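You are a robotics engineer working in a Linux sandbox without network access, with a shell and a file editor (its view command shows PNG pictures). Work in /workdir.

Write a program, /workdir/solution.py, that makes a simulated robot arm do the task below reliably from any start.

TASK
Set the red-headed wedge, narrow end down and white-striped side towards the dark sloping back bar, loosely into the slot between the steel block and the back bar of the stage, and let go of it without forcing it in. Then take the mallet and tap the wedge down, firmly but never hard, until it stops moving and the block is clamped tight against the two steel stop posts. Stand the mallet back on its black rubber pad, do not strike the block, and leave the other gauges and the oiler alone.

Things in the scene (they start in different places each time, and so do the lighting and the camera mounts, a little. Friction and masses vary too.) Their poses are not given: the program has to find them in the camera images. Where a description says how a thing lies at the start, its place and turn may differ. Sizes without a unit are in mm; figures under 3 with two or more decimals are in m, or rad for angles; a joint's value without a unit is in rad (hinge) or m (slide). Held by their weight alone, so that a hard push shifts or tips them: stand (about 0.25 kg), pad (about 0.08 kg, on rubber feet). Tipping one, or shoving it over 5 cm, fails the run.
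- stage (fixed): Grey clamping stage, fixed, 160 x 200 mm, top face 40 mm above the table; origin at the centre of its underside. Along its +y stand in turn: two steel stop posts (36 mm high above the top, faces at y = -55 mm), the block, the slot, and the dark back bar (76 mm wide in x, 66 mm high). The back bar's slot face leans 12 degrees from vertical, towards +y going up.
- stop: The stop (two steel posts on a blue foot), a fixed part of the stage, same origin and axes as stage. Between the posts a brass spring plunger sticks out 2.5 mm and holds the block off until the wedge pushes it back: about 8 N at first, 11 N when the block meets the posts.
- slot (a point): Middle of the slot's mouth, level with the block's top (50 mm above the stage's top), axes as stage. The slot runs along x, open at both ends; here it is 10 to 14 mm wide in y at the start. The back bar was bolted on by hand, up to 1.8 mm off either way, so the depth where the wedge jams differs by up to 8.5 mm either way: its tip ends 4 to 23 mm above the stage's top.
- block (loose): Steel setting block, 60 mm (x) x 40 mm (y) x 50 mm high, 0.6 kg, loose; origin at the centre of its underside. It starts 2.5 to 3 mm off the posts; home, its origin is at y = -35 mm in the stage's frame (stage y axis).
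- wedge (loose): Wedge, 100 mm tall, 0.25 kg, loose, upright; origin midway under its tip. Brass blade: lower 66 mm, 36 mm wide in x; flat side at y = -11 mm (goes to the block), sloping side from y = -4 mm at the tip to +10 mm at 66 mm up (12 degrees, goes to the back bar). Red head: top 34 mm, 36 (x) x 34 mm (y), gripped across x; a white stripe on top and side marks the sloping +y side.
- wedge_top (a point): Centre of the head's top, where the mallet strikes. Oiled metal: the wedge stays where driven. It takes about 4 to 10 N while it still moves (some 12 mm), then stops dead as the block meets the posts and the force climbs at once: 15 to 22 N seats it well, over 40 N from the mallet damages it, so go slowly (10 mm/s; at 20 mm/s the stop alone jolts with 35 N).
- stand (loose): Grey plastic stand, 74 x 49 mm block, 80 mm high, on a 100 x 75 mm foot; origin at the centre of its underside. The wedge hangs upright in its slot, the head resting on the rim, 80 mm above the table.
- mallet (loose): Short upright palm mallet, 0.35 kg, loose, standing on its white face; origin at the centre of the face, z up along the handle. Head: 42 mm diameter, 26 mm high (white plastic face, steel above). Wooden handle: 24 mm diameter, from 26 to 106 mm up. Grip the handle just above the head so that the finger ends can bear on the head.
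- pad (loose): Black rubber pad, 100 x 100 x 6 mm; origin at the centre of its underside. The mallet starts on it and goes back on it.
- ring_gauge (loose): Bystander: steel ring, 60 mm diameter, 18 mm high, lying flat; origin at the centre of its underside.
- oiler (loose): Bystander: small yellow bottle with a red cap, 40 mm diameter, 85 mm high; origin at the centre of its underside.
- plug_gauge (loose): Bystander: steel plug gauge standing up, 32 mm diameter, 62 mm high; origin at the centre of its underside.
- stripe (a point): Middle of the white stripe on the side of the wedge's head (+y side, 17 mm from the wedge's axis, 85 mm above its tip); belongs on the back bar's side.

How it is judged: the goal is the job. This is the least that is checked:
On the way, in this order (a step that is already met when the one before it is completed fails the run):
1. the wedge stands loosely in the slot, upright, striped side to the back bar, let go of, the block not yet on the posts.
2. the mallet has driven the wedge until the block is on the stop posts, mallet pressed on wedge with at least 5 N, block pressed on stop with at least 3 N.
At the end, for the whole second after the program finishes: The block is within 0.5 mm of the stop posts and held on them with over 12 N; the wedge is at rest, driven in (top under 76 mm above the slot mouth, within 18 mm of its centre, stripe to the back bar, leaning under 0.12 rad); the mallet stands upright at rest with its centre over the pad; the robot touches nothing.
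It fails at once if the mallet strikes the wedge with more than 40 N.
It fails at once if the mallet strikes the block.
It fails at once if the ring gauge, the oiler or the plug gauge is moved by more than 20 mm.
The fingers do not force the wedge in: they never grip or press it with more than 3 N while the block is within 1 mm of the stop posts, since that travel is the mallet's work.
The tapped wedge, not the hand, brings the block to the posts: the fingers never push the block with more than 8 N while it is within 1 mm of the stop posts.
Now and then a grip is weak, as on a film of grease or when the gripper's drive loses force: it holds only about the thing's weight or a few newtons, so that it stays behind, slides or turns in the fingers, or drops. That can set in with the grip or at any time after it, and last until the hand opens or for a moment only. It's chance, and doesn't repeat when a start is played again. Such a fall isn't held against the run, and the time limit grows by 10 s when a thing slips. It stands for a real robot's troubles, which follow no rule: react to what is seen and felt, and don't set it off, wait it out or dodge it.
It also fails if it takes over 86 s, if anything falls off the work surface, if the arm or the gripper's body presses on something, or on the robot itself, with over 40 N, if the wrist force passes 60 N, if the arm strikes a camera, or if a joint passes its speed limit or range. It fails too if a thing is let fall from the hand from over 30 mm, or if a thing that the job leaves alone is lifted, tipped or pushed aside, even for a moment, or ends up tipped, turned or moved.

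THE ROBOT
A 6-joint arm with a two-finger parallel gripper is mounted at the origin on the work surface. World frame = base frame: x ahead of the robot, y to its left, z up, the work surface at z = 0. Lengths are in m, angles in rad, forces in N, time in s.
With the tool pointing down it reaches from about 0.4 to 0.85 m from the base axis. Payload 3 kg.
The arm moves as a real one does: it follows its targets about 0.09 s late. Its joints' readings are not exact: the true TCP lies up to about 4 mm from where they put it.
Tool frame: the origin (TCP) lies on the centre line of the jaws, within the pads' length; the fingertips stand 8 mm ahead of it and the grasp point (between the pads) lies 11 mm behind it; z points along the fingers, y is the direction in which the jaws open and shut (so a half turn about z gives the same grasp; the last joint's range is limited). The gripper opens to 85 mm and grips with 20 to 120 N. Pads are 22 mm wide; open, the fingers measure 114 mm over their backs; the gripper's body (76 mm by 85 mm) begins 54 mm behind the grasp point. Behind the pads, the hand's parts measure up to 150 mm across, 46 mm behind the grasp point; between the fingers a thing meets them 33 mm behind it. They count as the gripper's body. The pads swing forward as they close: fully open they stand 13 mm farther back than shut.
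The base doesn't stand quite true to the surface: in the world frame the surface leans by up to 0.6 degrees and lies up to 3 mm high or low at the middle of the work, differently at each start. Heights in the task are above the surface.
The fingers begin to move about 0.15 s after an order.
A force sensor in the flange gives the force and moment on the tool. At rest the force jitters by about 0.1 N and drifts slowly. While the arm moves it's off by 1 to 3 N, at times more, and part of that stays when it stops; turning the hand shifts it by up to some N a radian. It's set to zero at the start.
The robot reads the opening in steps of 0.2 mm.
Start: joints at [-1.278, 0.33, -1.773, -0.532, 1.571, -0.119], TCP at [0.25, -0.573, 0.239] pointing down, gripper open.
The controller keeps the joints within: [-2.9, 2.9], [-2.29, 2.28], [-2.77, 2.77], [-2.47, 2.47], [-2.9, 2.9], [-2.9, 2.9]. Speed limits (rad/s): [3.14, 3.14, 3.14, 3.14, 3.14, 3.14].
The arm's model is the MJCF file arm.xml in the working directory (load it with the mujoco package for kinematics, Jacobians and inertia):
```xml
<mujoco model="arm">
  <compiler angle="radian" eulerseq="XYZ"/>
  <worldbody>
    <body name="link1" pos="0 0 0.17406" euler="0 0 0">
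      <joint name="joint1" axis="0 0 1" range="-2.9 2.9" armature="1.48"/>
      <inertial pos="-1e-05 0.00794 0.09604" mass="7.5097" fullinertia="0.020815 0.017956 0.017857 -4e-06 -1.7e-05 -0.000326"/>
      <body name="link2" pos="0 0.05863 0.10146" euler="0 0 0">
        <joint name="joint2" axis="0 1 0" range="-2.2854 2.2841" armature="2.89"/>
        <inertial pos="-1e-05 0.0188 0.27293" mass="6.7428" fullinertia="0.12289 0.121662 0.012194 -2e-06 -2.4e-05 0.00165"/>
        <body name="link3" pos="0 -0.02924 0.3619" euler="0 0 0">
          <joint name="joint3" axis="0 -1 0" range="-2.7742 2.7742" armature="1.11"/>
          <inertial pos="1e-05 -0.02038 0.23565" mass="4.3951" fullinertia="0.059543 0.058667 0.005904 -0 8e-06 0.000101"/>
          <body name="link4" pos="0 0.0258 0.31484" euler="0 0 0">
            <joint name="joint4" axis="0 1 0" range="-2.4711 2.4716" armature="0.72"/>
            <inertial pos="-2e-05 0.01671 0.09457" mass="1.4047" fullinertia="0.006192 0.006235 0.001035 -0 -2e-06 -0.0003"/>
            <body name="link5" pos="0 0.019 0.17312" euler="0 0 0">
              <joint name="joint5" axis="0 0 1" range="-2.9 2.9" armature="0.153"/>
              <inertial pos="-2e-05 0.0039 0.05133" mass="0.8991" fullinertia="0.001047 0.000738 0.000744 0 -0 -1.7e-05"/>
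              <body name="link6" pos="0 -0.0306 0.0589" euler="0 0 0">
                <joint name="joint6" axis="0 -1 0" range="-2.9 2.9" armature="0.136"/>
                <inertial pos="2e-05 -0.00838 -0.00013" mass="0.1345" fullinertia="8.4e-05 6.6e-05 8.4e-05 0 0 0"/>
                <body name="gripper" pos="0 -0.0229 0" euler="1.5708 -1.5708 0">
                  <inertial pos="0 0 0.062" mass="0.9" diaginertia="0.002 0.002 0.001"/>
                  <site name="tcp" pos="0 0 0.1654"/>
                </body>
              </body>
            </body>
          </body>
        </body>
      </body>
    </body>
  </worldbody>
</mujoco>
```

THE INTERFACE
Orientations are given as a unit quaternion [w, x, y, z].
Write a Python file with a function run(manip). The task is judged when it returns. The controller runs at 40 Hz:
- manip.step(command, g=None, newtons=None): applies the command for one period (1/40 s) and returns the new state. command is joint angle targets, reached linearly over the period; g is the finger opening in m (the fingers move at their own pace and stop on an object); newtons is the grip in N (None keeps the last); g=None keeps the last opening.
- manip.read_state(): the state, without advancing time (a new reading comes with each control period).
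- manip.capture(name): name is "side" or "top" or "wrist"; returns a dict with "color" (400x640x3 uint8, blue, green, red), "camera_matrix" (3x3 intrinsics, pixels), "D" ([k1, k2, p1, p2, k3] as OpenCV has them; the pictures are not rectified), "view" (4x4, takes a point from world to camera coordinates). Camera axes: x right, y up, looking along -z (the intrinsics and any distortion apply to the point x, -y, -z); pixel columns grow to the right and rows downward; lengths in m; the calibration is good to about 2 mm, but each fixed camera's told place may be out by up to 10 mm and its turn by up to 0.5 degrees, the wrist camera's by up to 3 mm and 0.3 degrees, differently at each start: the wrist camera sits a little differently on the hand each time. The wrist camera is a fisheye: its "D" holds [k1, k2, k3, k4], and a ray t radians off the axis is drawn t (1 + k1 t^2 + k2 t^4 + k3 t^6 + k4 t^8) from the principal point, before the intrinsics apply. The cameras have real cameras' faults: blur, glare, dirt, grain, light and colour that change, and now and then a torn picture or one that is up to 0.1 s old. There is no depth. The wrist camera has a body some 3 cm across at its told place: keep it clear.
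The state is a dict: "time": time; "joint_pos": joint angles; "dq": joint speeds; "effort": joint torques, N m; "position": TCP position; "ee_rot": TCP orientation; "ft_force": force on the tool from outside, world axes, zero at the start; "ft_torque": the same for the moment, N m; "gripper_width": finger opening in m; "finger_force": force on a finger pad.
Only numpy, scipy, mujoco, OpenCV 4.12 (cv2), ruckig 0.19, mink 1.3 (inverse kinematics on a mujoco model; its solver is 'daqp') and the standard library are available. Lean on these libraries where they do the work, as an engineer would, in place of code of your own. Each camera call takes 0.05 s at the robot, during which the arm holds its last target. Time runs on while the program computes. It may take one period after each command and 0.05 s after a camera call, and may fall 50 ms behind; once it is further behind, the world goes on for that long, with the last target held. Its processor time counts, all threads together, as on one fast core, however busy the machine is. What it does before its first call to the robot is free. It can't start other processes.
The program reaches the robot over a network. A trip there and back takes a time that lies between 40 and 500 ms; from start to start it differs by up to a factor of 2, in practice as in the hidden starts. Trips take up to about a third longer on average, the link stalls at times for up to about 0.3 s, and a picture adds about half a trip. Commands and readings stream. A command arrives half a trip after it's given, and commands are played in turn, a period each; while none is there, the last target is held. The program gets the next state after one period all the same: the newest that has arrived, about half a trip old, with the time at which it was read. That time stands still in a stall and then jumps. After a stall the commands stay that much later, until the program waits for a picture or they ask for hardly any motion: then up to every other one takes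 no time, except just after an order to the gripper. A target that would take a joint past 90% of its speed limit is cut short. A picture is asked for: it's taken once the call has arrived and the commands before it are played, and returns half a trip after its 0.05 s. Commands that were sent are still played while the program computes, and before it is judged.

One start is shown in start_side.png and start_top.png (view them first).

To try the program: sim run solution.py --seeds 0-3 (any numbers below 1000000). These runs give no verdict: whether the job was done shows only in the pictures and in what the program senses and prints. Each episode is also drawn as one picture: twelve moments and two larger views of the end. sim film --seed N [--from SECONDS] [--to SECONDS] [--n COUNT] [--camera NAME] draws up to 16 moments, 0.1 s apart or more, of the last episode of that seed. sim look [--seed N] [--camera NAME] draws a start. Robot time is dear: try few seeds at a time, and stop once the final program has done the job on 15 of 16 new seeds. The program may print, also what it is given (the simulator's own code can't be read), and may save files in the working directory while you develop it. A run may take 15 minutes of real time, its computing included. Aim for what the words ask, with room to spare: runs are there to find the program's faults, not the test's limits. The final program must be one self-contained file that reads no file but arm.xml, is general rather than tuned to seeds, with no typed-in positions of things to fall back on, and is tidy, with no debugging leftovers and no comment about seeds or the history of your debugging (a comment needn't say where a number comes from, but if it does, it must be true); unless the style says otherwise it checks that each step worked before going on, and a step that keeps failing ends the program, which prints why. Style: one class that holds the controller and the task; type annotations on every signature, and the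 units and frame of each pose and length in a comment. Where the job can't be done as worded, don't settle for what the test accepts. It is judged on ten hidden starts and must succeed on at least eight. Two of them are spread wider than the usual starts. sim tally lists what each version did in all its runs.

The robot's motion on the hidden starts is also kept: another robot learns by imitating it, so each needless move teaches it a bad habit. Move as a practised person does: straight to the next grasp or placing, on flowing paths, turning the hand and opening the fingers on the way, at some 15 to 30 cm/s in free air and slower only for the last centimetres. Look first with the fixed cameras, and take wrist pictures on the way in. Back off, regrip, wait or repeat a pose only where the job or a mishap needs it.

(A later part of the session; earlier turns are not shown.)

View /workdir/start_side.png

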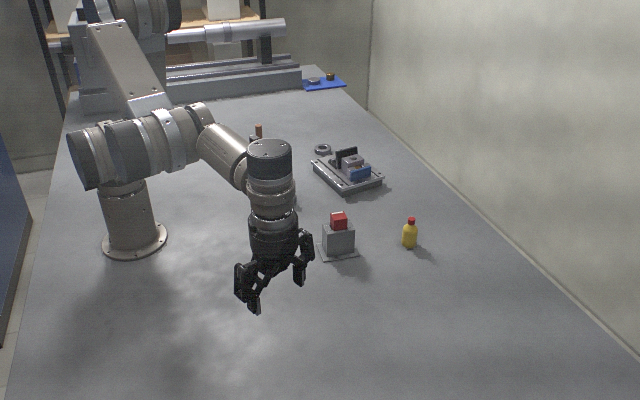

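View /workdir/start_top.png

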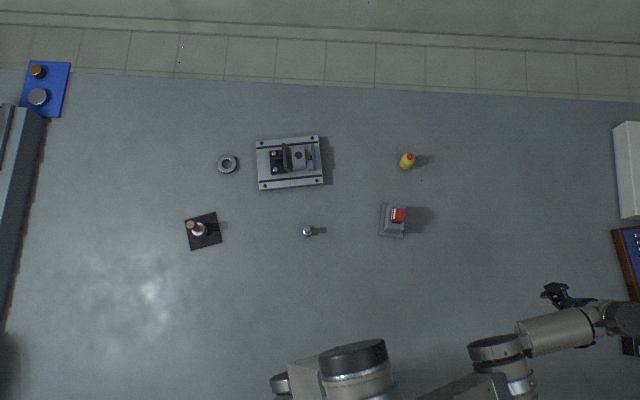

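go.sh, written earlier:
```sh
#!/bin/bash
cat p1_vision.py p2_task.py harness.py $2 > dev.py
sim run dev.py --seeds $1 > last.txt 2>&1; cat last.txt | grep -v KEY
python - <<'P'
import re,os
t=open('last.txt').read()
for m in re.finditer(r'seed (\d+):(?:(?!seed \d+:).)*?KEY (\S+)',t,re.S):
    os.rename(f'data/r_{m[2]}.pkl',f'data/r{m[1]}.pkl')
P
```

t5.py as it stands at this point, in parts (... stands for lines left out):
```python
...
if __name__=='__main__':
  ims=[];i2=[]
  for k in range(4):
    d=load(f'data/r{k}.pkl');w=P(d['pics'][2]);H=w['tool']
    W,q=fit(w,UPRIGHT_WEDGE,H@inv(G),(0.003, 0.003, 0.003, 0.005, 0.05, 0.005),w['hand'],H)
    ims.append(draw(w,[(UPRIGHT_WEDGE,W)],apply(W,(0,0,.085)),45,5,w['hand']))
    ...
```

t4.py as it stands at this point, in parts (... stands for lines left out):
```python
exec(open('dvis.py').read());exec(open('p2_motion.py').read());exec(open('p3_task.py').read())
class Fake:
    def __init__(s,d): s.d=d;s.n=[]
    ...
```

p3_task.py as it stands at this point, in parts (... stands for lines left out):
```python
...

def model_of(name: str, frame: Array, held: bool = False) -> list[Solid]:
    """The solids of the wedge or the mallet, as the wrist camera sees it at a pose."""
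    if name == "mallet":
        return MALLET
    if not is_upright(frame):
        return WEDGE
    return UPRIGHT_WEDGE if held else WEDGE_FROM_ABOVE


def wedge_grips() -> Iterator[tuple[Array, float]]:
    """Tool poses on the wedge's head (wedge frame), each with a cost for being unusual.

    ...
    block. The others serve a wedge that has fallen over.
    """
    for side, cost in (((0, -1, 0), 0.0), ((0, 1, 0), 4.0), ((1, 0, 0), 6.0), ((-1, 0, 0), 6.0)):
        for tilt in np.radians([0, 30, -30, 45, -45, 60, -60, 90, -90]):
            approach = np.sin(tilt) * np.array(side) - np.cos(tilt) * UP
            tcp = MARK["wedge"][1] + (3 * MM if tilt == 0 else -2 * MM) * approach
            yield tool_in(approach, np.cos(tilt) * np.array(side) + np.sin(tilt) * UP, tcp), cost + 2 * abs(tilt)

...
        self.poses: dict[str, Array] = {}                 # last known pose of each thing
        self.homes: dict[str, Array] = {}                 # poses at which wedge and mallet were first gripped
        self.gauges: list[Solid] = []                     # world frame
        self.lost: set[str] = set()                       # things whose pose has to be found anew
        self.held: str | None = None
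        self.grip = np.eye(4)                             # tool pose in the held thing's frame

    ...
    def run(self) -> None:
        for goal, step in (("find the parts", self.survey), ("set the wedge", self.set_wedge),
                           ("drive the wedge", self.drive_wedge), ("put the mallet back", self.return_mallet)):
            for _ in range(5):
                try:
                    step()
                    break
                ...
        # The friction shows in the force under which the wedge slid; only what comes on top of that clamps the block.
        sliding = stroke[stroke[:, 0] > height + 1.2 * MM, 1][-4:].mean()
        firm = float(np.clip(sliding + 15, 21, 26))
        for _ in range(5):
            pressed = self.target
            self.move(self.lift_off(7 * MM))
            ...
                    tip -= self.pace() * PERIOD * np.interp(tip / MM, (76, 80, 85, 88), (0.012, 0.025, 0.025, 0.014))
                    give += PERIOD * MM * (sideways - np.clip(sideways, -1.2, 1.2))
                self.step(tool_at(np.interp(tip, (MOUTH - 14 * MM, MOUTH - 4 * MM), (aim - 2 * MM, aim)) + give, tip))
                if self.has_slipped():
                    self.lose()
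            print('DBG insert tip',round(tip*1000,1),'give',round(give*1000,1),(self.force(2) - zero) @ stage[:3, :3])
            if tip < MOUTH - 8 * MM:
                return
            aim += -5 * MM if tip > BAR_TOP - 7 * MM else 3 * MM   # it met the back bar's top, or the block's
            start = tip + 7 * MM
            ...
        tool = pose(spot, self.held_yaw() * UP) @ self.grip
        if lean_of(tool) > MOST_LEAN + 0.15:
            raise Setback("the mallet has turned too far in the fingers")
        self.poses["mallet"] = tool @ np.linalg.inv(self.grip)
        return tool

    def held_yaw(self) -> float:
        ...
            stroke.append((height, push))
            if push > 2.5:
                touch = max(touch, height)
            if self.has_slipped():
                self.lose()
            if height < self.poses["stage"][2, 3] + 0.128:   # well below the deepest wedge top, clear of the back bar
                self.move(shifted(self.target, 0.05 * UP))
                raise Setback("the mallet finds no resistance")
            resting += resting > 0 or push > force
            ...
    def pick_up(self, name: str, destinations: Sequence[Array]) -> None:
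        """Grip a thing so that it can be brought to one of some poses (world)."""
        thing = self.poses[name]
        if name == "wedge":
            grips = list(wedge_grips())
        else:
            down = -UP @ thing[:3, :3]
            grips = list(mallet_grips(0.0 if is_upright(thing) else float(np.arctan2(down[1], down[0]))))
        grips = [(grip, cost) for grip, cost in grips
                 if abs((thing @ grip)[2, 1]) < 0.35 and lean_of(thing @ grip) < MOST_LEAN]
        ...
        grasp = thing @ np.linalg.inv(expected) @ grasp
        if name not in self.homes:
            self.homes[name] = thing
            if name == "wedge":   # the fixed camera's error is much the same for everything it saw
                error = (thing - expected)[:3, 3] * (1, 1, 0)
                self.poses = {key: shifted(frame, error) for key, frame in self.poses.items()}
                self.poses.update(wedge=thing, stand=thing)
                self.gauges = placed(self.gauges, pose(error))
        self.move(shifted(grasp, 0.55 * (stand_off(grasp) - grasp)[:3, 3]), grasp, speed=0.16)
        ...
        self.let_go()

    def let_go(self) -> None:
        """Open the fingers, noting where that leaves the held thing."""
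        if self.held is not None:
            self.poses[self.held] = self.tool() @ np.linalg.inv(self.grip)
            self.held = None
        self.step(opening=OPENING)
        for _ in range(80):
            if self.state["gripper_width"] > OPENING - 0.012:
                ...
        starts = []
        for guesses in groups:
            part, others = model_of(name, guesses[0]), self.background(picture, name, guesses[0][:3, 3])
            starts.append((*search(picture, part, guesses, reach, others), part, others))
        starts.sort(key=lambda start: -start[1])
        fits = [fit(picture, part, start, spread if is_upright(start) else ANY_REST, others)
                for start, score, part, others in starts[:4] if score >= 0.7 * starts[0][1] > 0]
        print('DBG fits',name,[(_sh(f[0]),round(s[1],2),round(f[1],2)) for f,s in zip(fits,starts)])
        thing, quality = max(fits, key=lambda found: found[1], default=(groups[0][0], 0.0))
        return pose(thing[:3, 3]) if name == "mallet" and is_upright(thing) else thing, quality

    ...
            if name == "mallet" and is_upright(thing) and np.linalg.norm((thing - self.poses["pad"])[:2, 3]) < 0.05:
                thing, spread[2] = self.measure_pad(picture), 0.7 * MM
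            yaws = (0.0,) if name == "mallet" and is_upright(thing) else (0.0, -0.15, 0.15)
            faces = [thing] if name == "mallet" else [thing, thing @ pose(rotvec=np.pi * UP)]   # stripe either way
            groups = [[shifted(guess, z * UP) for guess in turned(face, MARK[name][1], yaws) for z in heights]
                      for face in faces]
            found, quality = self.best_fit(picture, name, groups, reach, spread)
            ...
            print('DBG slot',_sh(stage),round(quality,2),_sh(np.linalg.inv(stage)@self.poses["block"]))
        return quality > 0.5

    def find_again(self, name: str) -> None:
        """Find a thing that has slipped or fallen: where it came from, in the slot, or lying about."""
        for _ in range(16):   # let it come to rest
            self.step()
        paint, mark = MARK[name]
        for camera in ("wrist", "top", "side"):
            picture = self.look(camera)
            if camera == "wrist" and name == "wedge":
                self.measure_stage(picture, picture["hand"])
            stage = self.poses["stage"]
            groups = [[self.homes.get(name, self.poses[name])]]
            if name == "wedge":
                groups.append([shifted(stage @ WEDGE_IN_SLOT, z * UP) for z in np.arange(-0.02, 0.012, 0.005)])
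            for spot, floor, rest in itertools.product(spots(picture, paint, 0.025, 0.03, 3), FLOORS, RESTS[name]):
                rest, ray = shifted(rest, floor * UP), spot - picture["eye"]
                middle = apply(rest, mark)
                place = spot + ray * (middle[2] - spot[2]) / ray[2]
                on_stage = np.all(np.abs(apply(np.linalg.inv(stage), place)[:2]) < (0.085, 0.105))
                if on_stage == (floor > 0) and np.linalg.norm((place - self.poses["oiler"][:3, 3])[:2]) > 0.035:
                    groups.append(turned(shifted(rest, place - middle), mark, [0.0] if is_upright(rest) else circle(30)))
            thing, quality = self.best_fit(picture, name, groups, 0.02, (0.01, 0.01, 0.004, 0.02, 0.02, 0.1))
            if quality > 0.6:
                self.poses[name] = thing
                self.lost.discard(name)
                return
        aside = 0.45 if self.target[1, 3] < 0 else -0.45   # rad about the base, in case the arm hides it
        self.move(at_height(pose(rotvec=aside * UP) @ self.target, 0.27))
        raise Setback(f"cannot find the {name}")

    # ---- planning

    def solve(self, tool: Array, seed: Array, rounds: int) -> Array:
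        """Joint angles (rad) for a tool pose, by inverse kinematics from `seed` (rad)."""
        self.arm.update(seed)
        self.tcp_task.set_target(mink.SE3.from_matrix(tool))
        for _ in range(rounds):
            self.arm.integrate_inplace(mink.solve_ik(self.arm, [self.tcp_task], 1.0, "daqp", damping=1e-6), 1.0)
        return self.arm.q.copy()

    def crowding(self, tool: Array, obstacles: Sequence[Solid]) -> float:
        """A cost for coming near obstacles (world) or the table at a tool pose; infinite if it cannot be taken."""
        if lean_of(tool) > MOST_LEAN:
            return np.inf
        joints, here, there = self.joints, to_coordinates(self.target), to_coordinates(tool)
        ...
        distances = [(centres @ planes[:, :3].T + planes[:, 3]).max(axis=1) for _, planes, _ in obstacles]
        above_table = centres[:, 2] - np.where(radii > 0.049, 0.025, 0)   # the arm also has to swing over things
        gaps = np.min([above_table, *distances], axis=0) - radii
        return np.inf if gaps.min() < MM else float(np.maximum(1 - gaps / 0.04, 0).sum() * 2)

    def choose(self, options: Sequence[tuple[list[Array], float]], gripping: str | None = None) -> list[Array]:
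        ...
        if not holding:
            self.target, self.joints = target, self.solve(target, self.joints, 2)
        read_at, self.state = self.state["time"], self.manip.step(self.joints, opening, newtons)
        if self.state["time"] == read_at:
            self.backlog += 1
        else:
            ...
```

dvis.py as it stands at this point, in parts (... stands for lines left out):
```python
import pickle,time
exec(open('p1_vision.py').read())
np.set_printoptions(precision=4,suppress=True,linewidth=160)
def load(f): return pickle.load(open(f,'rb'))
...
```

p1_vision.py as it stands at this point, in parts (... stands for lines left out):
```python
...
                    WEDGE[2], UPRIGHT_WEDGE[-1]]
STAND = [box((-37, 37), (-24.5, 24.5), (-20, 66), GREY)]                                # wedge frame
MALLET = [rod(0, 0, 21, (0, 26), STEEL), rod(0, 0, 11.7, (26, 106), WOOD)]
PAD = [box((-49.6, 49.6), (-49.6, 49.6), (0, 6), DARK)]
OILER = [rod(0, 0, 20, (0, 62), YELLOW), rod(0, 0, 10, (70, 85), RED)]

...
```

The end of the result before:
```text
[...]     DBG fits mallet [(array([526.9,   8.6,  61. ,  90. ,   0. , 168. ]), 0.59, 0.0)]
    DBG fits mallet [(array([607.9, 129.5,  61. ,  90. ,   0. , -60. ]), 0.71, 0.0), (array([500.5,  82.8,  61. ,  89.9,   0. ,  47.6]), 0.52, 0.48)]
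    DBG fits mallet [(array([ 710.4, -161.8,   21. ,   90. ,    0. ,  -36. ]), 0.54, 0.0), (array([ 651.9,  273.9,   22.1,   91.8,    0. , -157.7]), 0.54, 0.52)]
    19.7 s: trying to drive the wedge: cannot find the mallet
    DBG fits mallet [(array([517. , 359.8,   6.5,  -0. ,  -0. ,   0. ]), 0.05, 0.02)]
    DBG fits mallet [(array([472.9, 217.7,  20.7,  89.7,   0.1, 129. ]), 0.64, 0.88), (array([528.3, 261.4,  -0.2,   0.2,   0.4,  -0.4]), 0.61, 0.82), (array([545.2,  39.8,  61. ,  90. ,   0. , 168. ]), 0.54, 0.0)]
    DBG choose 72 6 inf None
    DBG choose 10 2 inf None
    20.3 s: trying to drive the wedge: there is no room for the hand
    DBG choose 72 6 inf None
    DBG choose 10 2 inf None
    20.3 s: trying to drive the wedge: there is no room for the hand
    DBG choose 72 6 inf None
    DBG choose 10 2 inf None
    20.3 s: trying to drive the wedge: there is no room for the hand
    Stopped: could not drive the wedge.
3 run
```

```bash
cd /workdir; sim film --seed 3 --from 17 --to 23 --n 8 --camera top; sim film --seed 4 --from 16.5 --to 21.5 --n 8 --camera side; python - <<'E'
exec(open('dvis.py').read())
ims=[]
for k,js in ((0,[2,3,4]),(1,[2]),(2,[5,6,7]),(3,[5,6,8]),(4,[5,8])):
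    d=load(f'data/r{k}.pkl')
    for j in js:
        p=d['pics'][j];im=cv2.convertScaleAbs(cv2.resize(p['color'][20:320,145:495],None,fx=1.3,fy=1.3,interpolation=cv2.INTER_CUBIC),alpha=min(2.5,120/np.median(p['color'][50:200,220:420])))
        cv2.putText(im,f"{k}:{j}",(5,20),0,.7,(0,255,255));ims.append(im)
tile(ims,4)
E
ls -t pics | head -4
```

View /workdir/pics/m.png

```text
picture: /workdir/pics/part_0_3.png
picture: /workdir/pics/part_1_4.png
m.png
part_1_4.png
part_0_3.png
film_45_4.png
```

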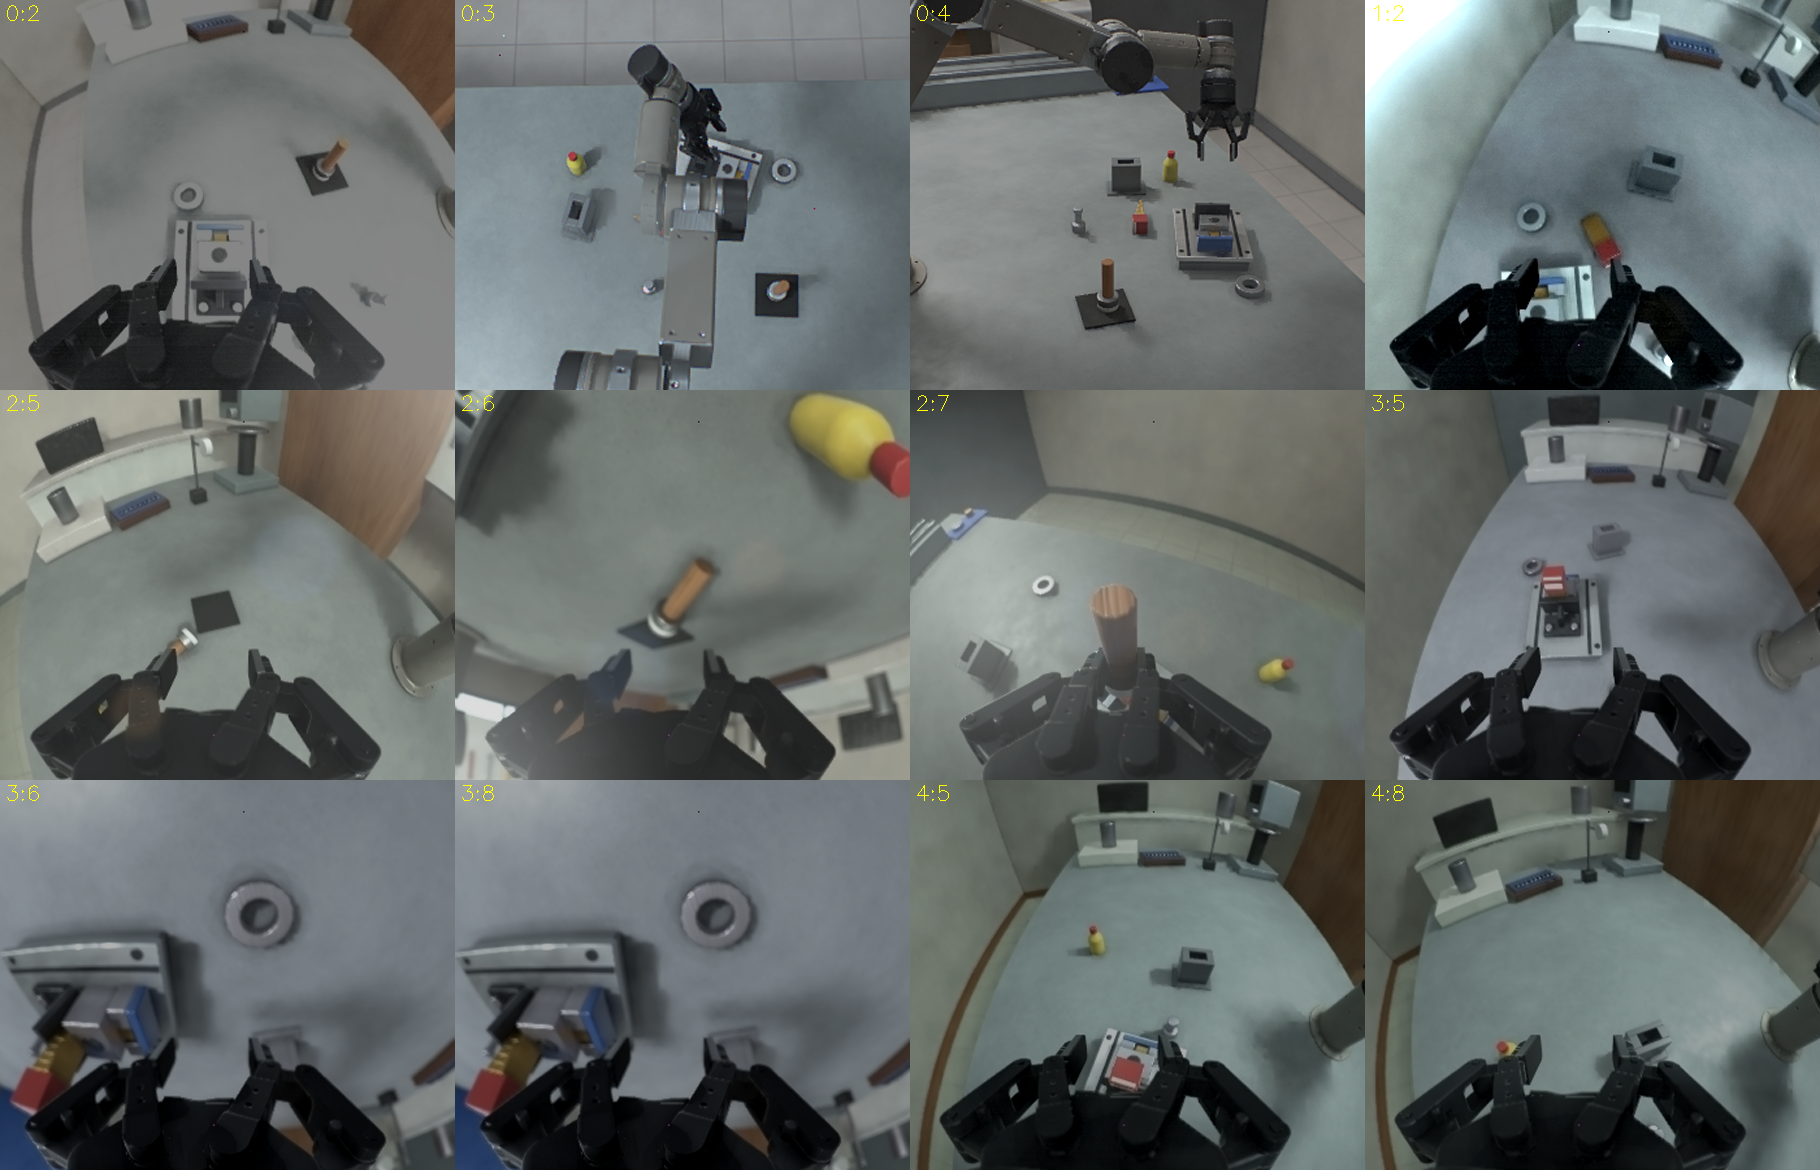

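View /workdir/pics/film_45_4.png

View /workdir/pics/part_0_3.png

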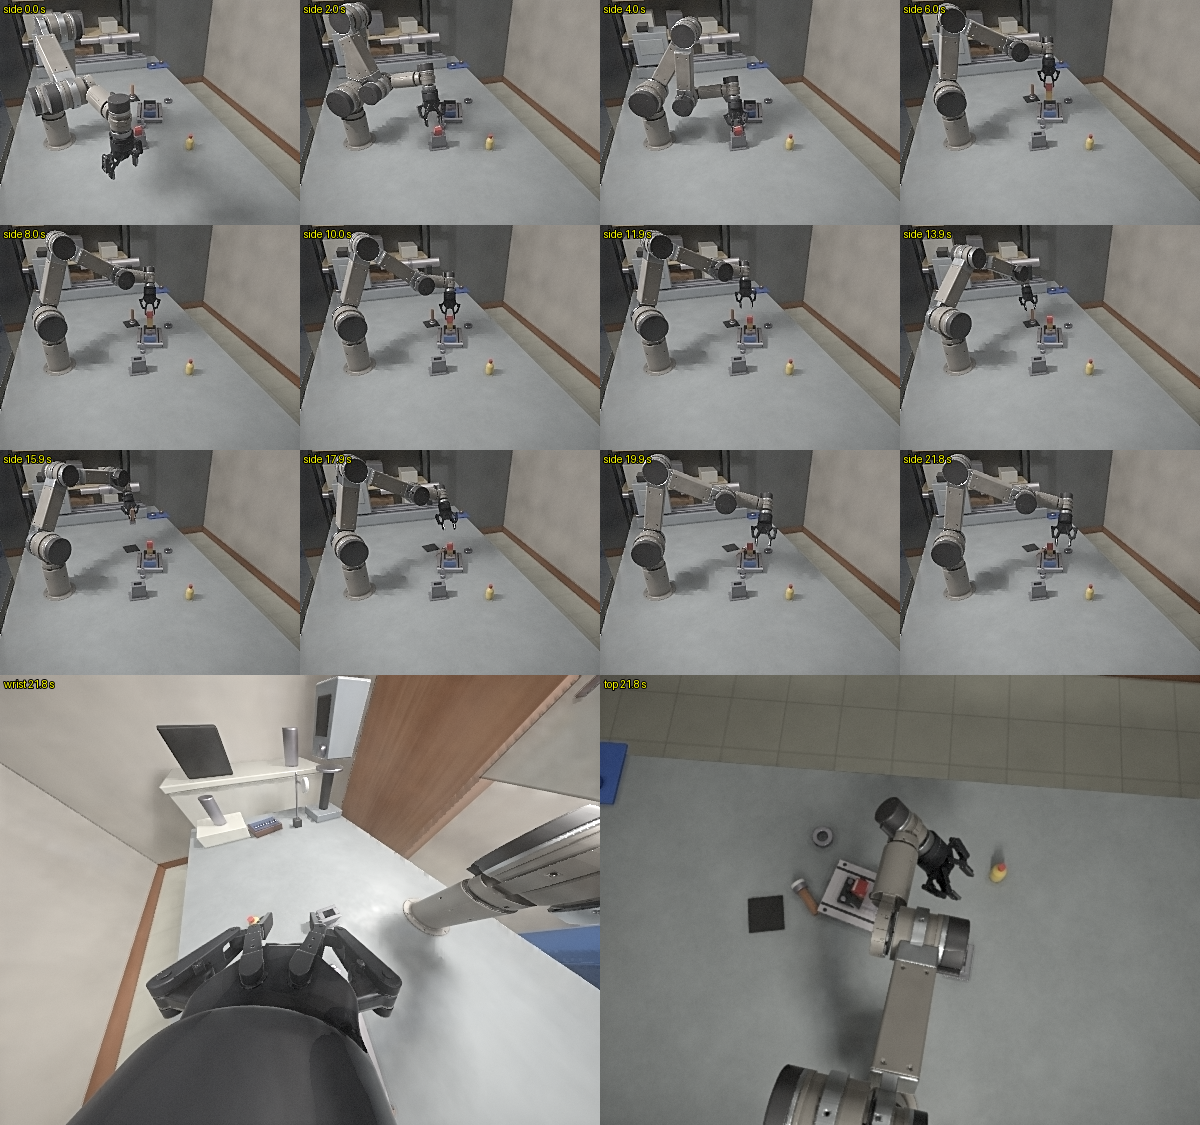

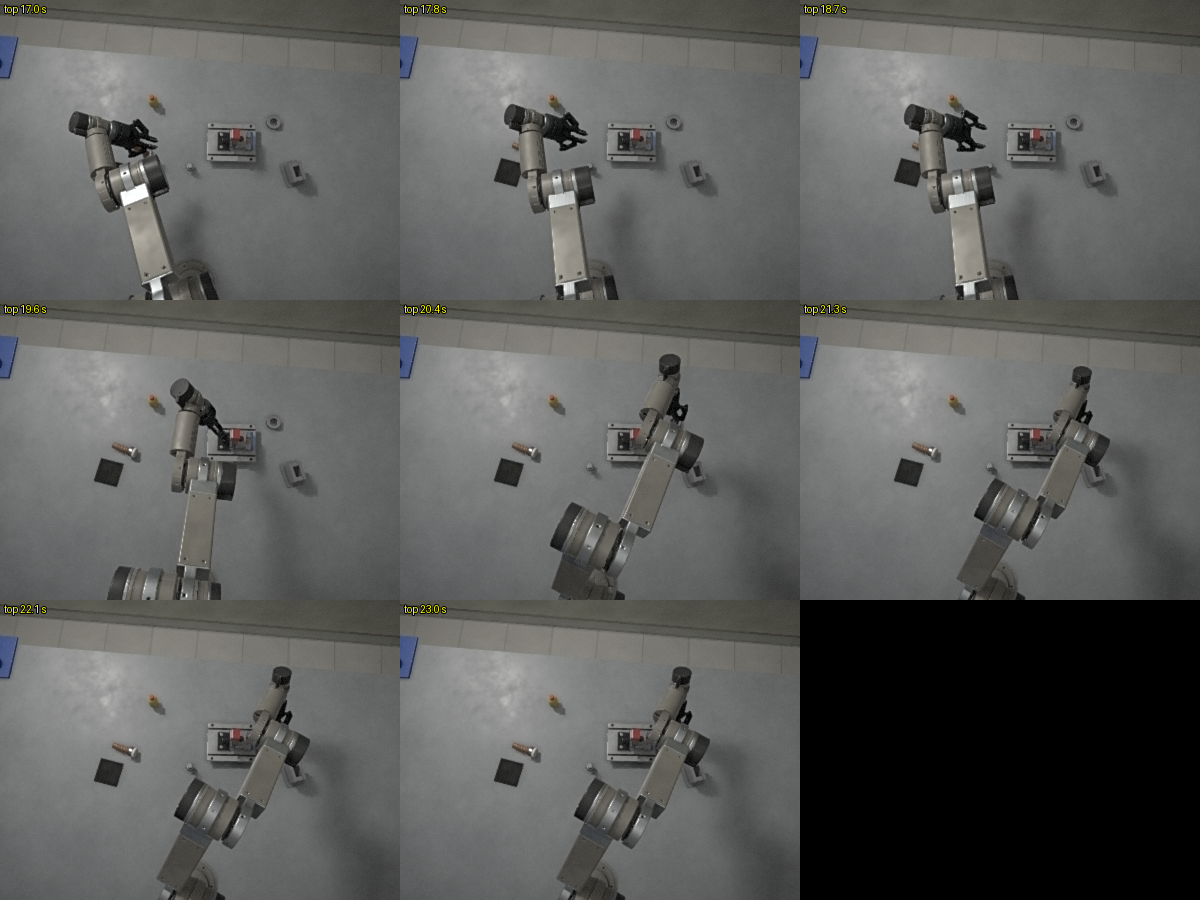

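```bash
cd /workdir; python - <<'E'
s=open('p3_task.py').read()
def rep(a,b):
    global s
    assert a in s,a
    s=s.replace(a,b)
rep('''    if name == "mallet":
        return MALLET
    if not is_upright(frame):
        return WEDGE
    return UPRIGHT''','''    if not is_upright(frame):
        return LYING_MALLET if name == "mallet" else WEDGE
    if name == "mallet":
        return MALLET
    return UPRIGHT''')
rep("def wedge_grips() ->","def wedge_grips(upright: bool) ->")
rep("np.radians([0, 30, -30, 45, -45, 60, -60, 90, -90])","np.radians([0] if upright else [30, -30, 45, -45, 60, -60, 90, -90])")
rep("(3 * MM if tilt == 0 else -2 * MM)","(3 * MM if upright else -2 * MM)")
rep("list(wedge_grips())","list(wedge_grips(is_upright(thing)))")
rep("float(np.maximum(1 - gaps / 0.04, 0).sum() * 2)","float(2 * np.maximum(1 - gaps / radii, 0).sum())")
rep('''        self.lost: set[str] = set()                       # things whose pose has to be found anew
''','''        self.lost: set[str] = set()                       # things whose pose has to be found anew
''')
rep('''        if self.has_slipped():
            self.lose()


def run''','''        if self.has_slipped():
            self.lose()


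def run''')
rep('''        if self.state["time"] == read_at:''','''        if self.held is not None and not self.has_slipped():
            self.poses[self.held] = self.tool() @ np.linalg.inv(self.grip)
        if self.state["time"] == read_at:''')
rep('''        """Open the fingers, noting where that leaves the held thing."""
        if self.held is not None:
            self.poses[self.held] = self.tool() @ np.linalg.inv(self.grip)
            self.held = None
''','''        self.held = None
''')
rep('''        self.poses["mallet"] = tool @ np.linalg.inv(self.grip)
''','')
rep('''        fits = [fit(picture, part, start, spread if is_upright(start) else ANY_REST, others)
                for start, score, part, others in starts[:4] if score >= 0.7 * starts[0][1] > 0]
        print('DBG fits',name,[(_sh(f[0]),round(s[1],2),round(f[1],2)) for f,s in zip(fits,starts)])
''','''        fits = [fit(picture, part, start, spread if is_upright(start) else ANY_REST, others)
                for start, score, part, others in starts[:4] if score >= 0.7 * starts[0][1] > 0]
        print('DBG fits',name,[(_sh(f[0]),round(s[1],2),round(f[1],2)) for f,s in zip(fits,starts)])
''')
rep('''            starts.append((*search(picture, part, guesses, reach, others), part, others))
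''','''            start, score = search(picture, part, guesses, reach, others)
            if len(outline(picture, part, start, others)[0]) > 0.5 * len(outline(picture, part, start, ())[0]):
                starts.append((start, score, part, others))
''')
rep('''            faces = [thing] if name == "mallet" else [thing, thing @ pose(rotvec=np.pi * UP)]   # stripe either way
''','''            if name == "wedge":
                faces = [thing, thing @ pose(rotvec=np.pi * UP)]   # stripe either way
            else:
                faces = turned(thing, MARK[name][1], [0.0] if is_upright(thing) else [0.0, np.pi])   # head at either end
''')
a=s.index("    def find_again");b=s.index("    # ---- planning")
s=s[:a]+'''    def find_again(self, name: str) -> None:
        """Find a thing that has slipped: first where it came from or in the slot, then lying about."""
        twist, place = to_coordinates(self.target)[5], self.poses[name][:2, 3]
        above = to_pose(np.array([*(place - 0.06 * np.array([np.cos(twist), np.sin(twist)])), 0.26, 0, 0, twist]))
        aside = pose(rotvec=(0.5 if place[1] < 0 else -0.5) * UP) @ above
        for view, camera in ((None, "wrist"), (above, "wrist"), (aside, "top"), (aside, "side")):
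            if view is not None:
                if np.isinf(self.crowding(view, ())):
                    continue
                self.move(view)
            picture = self.look(camera)
            if camera == "wrist" and name == "wedge":
                self.measure_stage(picture, picture["hand"])
            groups = [[self.homes.get(name, self.poses[name])]]
            if name == "wedge":
                groups.append([shifted(self.poses["stage"] @ WEDGE_IN_SLOT, z * UP) for z in np.arange(-0.02, 0.012, 0.005)])
            if view is not None:
                groups += self.fallen_guesses(picture, name)
            thing, quality = self.best_fit(picture, name, groups, 0.02, (0.01, 0.01, 0.003, 0.02, 0.02, 0.1))
            if quality > 0.62:
                self.poses[name] = thing
                self.lost.discard(name)
                return
        raise Setback(f"cannot find the {name}")

    def fallen_guesses(self, picture: Picture, name: str) -> Iterator[list[Array]]:
        """Groups of poses in which a fallen thing may rest where a picture shows its colour."""
        paint, mark = MARK[name]
        known = self.scenery(name) + picture["hand"]
        for spot in spots(picture, paint, 0.025, 0.03, 4):
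            hit = first_hits(known, picture["eye"], spot[None])[0]
            if hit >= 0 and known[hit][2][1:].any():   # the colour belongs to something else
                continue
            for floor, rest in itertools.product(FLOORS, RESTS[name]):
                rest, ray = shifted(rest, floor * UP), spot - picture["eye"]
                middle = apply(rest, mark)
                place = spot + ray * (middle[2] - spot[2]) / ray[2]
                on_stage = np.all(np.abs(apply(np.linalg.inv(self.poses["stage"]), place)[:2]) < (0.085, 0.105))
                if on_stage == (floor > 0):
                    yield turned(shifted(rest, place - middle), mark, [0.0] if is_upright(rest) else circle(30))

'''+s[b:]
rep("for _ in range(5):\n                try:","for _ in range(6):\n                try:")
open('p3_task.py','w').write(s)
s=open('p1_vision.py').read()
rep("PAD = [box","LYING_MALLET = [rod(0, 0, 21, (0, 8), WHITE), rod(0, 0, 21, (8, 26), STEEL), MALLET[1]]\nPAD = [box")
open('p1_vision.py','w').write(s)
E
./go.sh 3,4,5,6 dm.py | grep -v 'DBG pad\|wedge \[\|drawn\|slot\|insert'; python - <<'E'
exec(open('dvis.py').read())
ims=[]
for k in (3,4,5,6):
    d=load(f'data/r{k}.pkl')
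    for j in (6,7,8):
        p=d['pics'][min(j,len(d['pics'])-1)];im=cv2.convertScaleAbs(cv2.resize(p['color'][90:290,200:440],None,fx=2,fy=2,interpolation=cv2.INTER_CUBIC),alpha=min(2.5,120/np.median(p['color'][50:200,220:420])))
        cv2.putText(im,f"{k}:{j}",(5,20),0,.7,(0,255,255));ims.append(im)
tile(ims,3)
E
```

View /workdir/pics/m.png

```text
seed 3: ran (40.53 s, 0.54 s of it while the program computed)
  peaks (forces smoothed over 0.04 s; joint_speed as a share of its limit): {'wrist_N': 19.55, 'joint_speed': 0.53}
  printed:
    DBG choose 4 2 0.35 [array([  0.,   0., -68.]), array([ -0.,   0., -87.])]
    DBG choose 576 2 3.94 [array([-45.,  -0., -90.]), array([-45.,  -0., -90.])]
    DBG fits mallet [(array([414. , 394.8,   3.8,  -0. ,  -0.1,   0.4]), 0.57, 0.88)]
    DBG choose 12 1 0.0 [array([-45.,  -0., -90.])]
    DROP in 45
    16.9 s: trying to drive the wedge: the mallet slipped out of the fingers
    DBG fits mallet []
    DBG fits mallet [(array([460. , 319.4,  21.7,  93.9,   0.2, 165.1]), 0.47, 0.82), (array([472.3, 361.5,   0. ,  -0.1,   0.1,   0. ]), 0.43, 0.61), (array([ 624. , -272.9,   22.6,   89.9,    0. ,   24.2]), 0.39, 0.4)]
    DBG choose 72 2 8.54 [array([-47.,  13.,  75.]), array([ 39., -22.,  60.])]
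    DBG fits mallet [(array([458.1, 315.3,  21.8,  95.3,   0.1, 165.1]), 0.37, 0.79)]
    DBG choose 12 1 1.66 [array([ 43., -12.,  75.])]
    DBG grip mallet [ 0.7  0.7 -0.7  1.5 -0.1 -0. ] 0.7 [ 2.1 16.2 -4.7 13.9 -0.  -0. ] 0.75
    DBG touch -1.4 travel 11.1 peak 20.0
    DBG tap 9.116655955378024 24.11665595537802 22.95583909190335 0.06382135569746317 12.558558373685386
    DBG choose 12 2 0.67 [array([ 45.,  12., 105.])]
    DBG grip mallet [-1.1  1.4 -0.2  0.6 -0.  -0. ] 0.76 [ 0.7 16.4 -6.1 13.8  0.  -0. ] 0.56
    DBG fits mallet [(array([ 412.7,  393.9,    5.4,   -0.1,    0. , -165.2]), 0.51, 0.88)]
    Done: the wedge is driven home and the mallet is back on its pad.
seed 4: ran (42.52 s, 0.58 s of it while the program computed)
  peaks (forces smoothed over 0.04 s; joint_speed as a share of its limit): {'wrist_N': 22.07, 'joint_speed': 0.91}
  printed:
    DBG choose 4 2 0.71 [array([ -0.,  -0., -92.]), array([   0.,    0., -107.])]
    DBG choose 576 3 3.98 [array([-45.,  -0., -90.]), array([-45.,  -0., -90.])]
    DBG fits mallet [(array([499.7, 358.4,   6.6,  -0. ,   0. ,  -0.3]), 0.54, 0.91)]
    DBG choose 12 1 0.0 [array([-45.,  -0., -90.])]
    DROP in 38
    16.3 s: trying to drive the wedge: the mallet slipped out of the fingers
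    DBG fits mallet []
    DBG fits mallet [(array([457.4, 265.2,  19.8,  90.8,   0. , -47.9]), 0.54, 0.88)]
    DBG choose 72 30 inf None
    DBG choose 10 2 2.77 [array([   1.,   -1., -138.]), array([  0.,   1., -39.])]
    DBG fits mallet [(array([461. , 265.5,  19.8,  92.3,   0.6, -48.9]), 0.44, 0.92)]
    DBG choose 72 17 10.99 [array([ 19.,  24., -39.]), array([-52., -30., -60.])]
    DBG fits mallet [(array([353.5, 267.6,  19.4,  91.7,   0.2,  51.6]), 0.36, 0.82), (array([ 465.8,  177.2,   16.5,   86.5,   -0.4, -129.1]), 0.26, 0.61)]
    DBG choose 12 1 1.6 [array([-37., -47., -39.])]
    DBG grip mallet [ 0.1 -2.4  2.9  0.7  0.   0. ] 0.63 [ 0.1 -8.9  5.7 -4.8  0.  -0. ] 0.61
    DBG touch 0.9 travel 11.6 peak 18.5
    DBG tap 6.206660643585141 21.206660643585142 26.606979851915757 0.24073994868006876 10.948116200575509
    DBG choose 12 3 0.76 [array([-56., -22., -69.])]
    DBG grip mallet [-0.1 -0.6  0.7  0.5  0.   0. ] 0.66 [ 1.5  2.5 -3.4  8.1  0.1  0. ] 0.73
    DBG fits mallet [(array([498.8, 362.7,   6.2,  -0.1,  -0. ,  21.5]), 0.51, 0.99)]
    Done: the wedge is driven home and the mallet is back on its pad.
seed 5: stopped at 31.68 s: the arm or the gripper's body pressed on something with over 40 N (gripper body on stage_c1) (31.68 s, 0.47 s of it while the program computed)
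  peaks (forces smoothed over 0.04 s; joint_speed as a share of its limit): {'wrist_N': 51.97, 'joint_speed': 0.9}
  printed:
    DBG choose 4 2 0.57 [array([  0.,  -0., -77.]), array([ -0.,   0., -99.])]
    DBG choose 576 8 5.15 [array([ -39.,   22., -120.]), array([ -39.,   22., -120.])]
    DBG fits mallet [(array([ 553.6, -306. ,    1.9,    0. ,   -0. ,    0.5]), 0.62, 0.9)]
    DBG choose 12 1 0.0 [array([ -39.,   22., -120.])]
    DROP in 55
    18.4 s: trying to drive the wedge: the mallet slipped out of the fingers
    DBG fits mallet [(array([ 557. , -301.8,    2. ,    0. ,   -0. ,    0. ]), 0.01, 0.0)]
    DBG fits mallet [(array([ 809.3, -165.4,   19.9,   90.7,    0.2,  178.6]), 0.55, 0.93)]
    DBG choose 72 30 inf None
    DBG choose 10 4 4.84 [array([ -1.,   0., -91.]), array([  -1.,    0., -123.])]
    DBG fits mallet [(array([ 810.7, -165.7,   18.6,   96.8,   -0.2,  174.8]), 0.42, 0.92), (array([821.9, -23.9,  18.8,  92.3,   0.9,  -4.2]), 0.34, 0.71)]
    DBG choose 72 3 9.45 [array([-38.,  25.,  57.]), array([ 39., -22.,  60.])]
    DBG fits mallet [(array([ 780.3, -156.3,   17.2,   96.2,    0.6,  148. ]), 0.43, 0.74)]
seed 6: ran (63.74 s, 0.8 s of it while the program computed)
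  peaks (forces smoothed over 0.04 s; joint_speed as a share of its limit): {'wrist_N': 19.46, 'joint_speed': 0.58}
  printed:
    DBG choose 4 2 0.5 [array([  0.,   0., -77.]), array([  0.,   0., -95.])]
    DBG choose 576 13 5.47 [array([ 22., -39.,  30.]), array([ 22., -39.,  30.])]
    DBG fits mallet [(array([ 512. , -304.5,   10.2,    0. ,   -0. ,    0.1]), 0.55, 0.88)]
    DBG choose 12 1 0.0 [array([ 23., -39.,  30.])]
    DROP in 48
    18.9 s: trying to drive the wedge: the mallet slipped out of the fingers
    DBG fits mallet []
    DBG fits mallet [(array([ 506. , -135.7,   -0.1,    0.3,   -0. ,   -0.2]), 0.45, 0.93), (array([ 547. , -152.9,   21.7,   93.3,    0.1, -109.4]), 0.38, 0.81)]
    DBG choose 576 4 4.09 [array([ 39., -22.,  60.]), array([ 39., -22.,  60.])]
    DBG fits mallet [(array([ 511.9, -142.6,   -0.1,   -0. ,   -0. ,    0. ]), 0.16, 0.35)]
    DBG fits mallet [(array([ 512.8, -142.1,   -0. ,    0. ,   -0. ,    0. ]), 0.15, 0.3)]
    22.5 s: trying to drive the wedge: the mallet is not where it was expected
    DBG fits mallet []
    DBG fits mallet [(array([ 549.8, -152.1,   20.6,   92.1,    0.1, -110.4]), 0.51, 0.95), (array([ 478.9, -125. ,   -0.1,   -0. ,   -0.1,   -0.1]), 0.38, 0.72)]
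    DBG choose 72 18 inf None
    DBG choose 10 2 3.26 [array([ -1.,  -2., -20.]), array([  -2.,    1., -127.])]
    DBG fits mallet [(array([ 548.3, -154.1,   22.6,   97.3,   -0.4, -111.7]), 0.38, 0.98), (array([ 429.4, -106.7,   19.7,   92. ,    0.3,   68. ]), 0.3, 0.7)]
    DBG choose 72 2 8.61 [array([-38.,  28.,  53.]), array([ 39., -23.,  60.])]
    DBG fits mallet [(array([ 435.1, -193.4,   20.8,   92.5,   -0.3,  142.3]), 0.25, 0.51)]
    36.2 s: trying to drive the wedge: the fingers closed to 38 mm, which is not the mallet
    DBG fits mallet [(array([ 506.8, -338.8,   13.4,    0.1,    0. ,    0. ]), 0.06, 0.3)]
    DBG fits mallet [(array([ 445.5, -179.7,   20.3,   92. ,    0.2,  142.7]), 0.49, 0.87), (array([ 469.9, -149. ,   -0.1,    0.1,    0.2,   -0.1]), 0.38, 0.72)]
    DBG choose 72 2 6.24 [array([-37.,  29.,  53.]), array([ 39., -22.,  60.])]
    DBG fits mallet [(array([ 428.9, -193.4,   19.3,   92.7,   -0.1,  140.5]), 0.24, 0.57)]
    42.5 s: trying to drive the wedge: the fingers closed to 38 mm, which is not the mallet
    DBG fits mallet [(array([ 509.1, -337.2,   14.1,    0.1,    0. ,    0. ]), 0.04, 0.29)]
    DBG fits mallet [(array([ 441.4, -177.5,   20.8,   92.9,    0.2,  140.4]), 0.46, 0.84), (array([ 467.3, -147.3,   -0.2,    0.1,    0.3,    0. ]), 0.41, 0.73)]
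    DBG choose 72 4 6.39 [array([-25.,  21.,  50.]), array([ 52., -30.,  60.])]
    DBG fits mallet [(array([ 431. , -187.7,   20.1,   93. ,    0.3,  139.9]), 0.27, 0.59), (array([507.1, -69.3,  19.6,  90.6,   0.2, -30. ]), 0.19, 0.3)]
    DBG choose 12 1 1.62 [array([ 46., -39.,  50.])]
    DBG grip mallet [ 0.1  0.1  1.   0.4 -0.  -0. ] 0.65 [-0.1 -5.5  2.5 -4.2 -0.   0. ] 0.63
    DBG touch -3.1 travel 11.2 peak 16.8
    DBG tap 6.678428792618099 21.6784287926181 23.165352404859707 0.09369337112460907 14.33428707390022
    DBG choose 12 1 0.0 [array([ 46., -39.,  50.])]
    DBG grip mallet [-0.6  1.5  1.3  0.8 -0.1 -0. ] 0.6 [-1.1 -6.   5.9 -7.7 -0.1  0. ] 0.52
    DBG fits mallet [(array([ 502.2, -306.4,    9.6,   -0.1,   -0. ,  140.1]), 0.57, 0.97)]
    Done: the wedge is driven home and the mallet is back on its pad.
4 run
```

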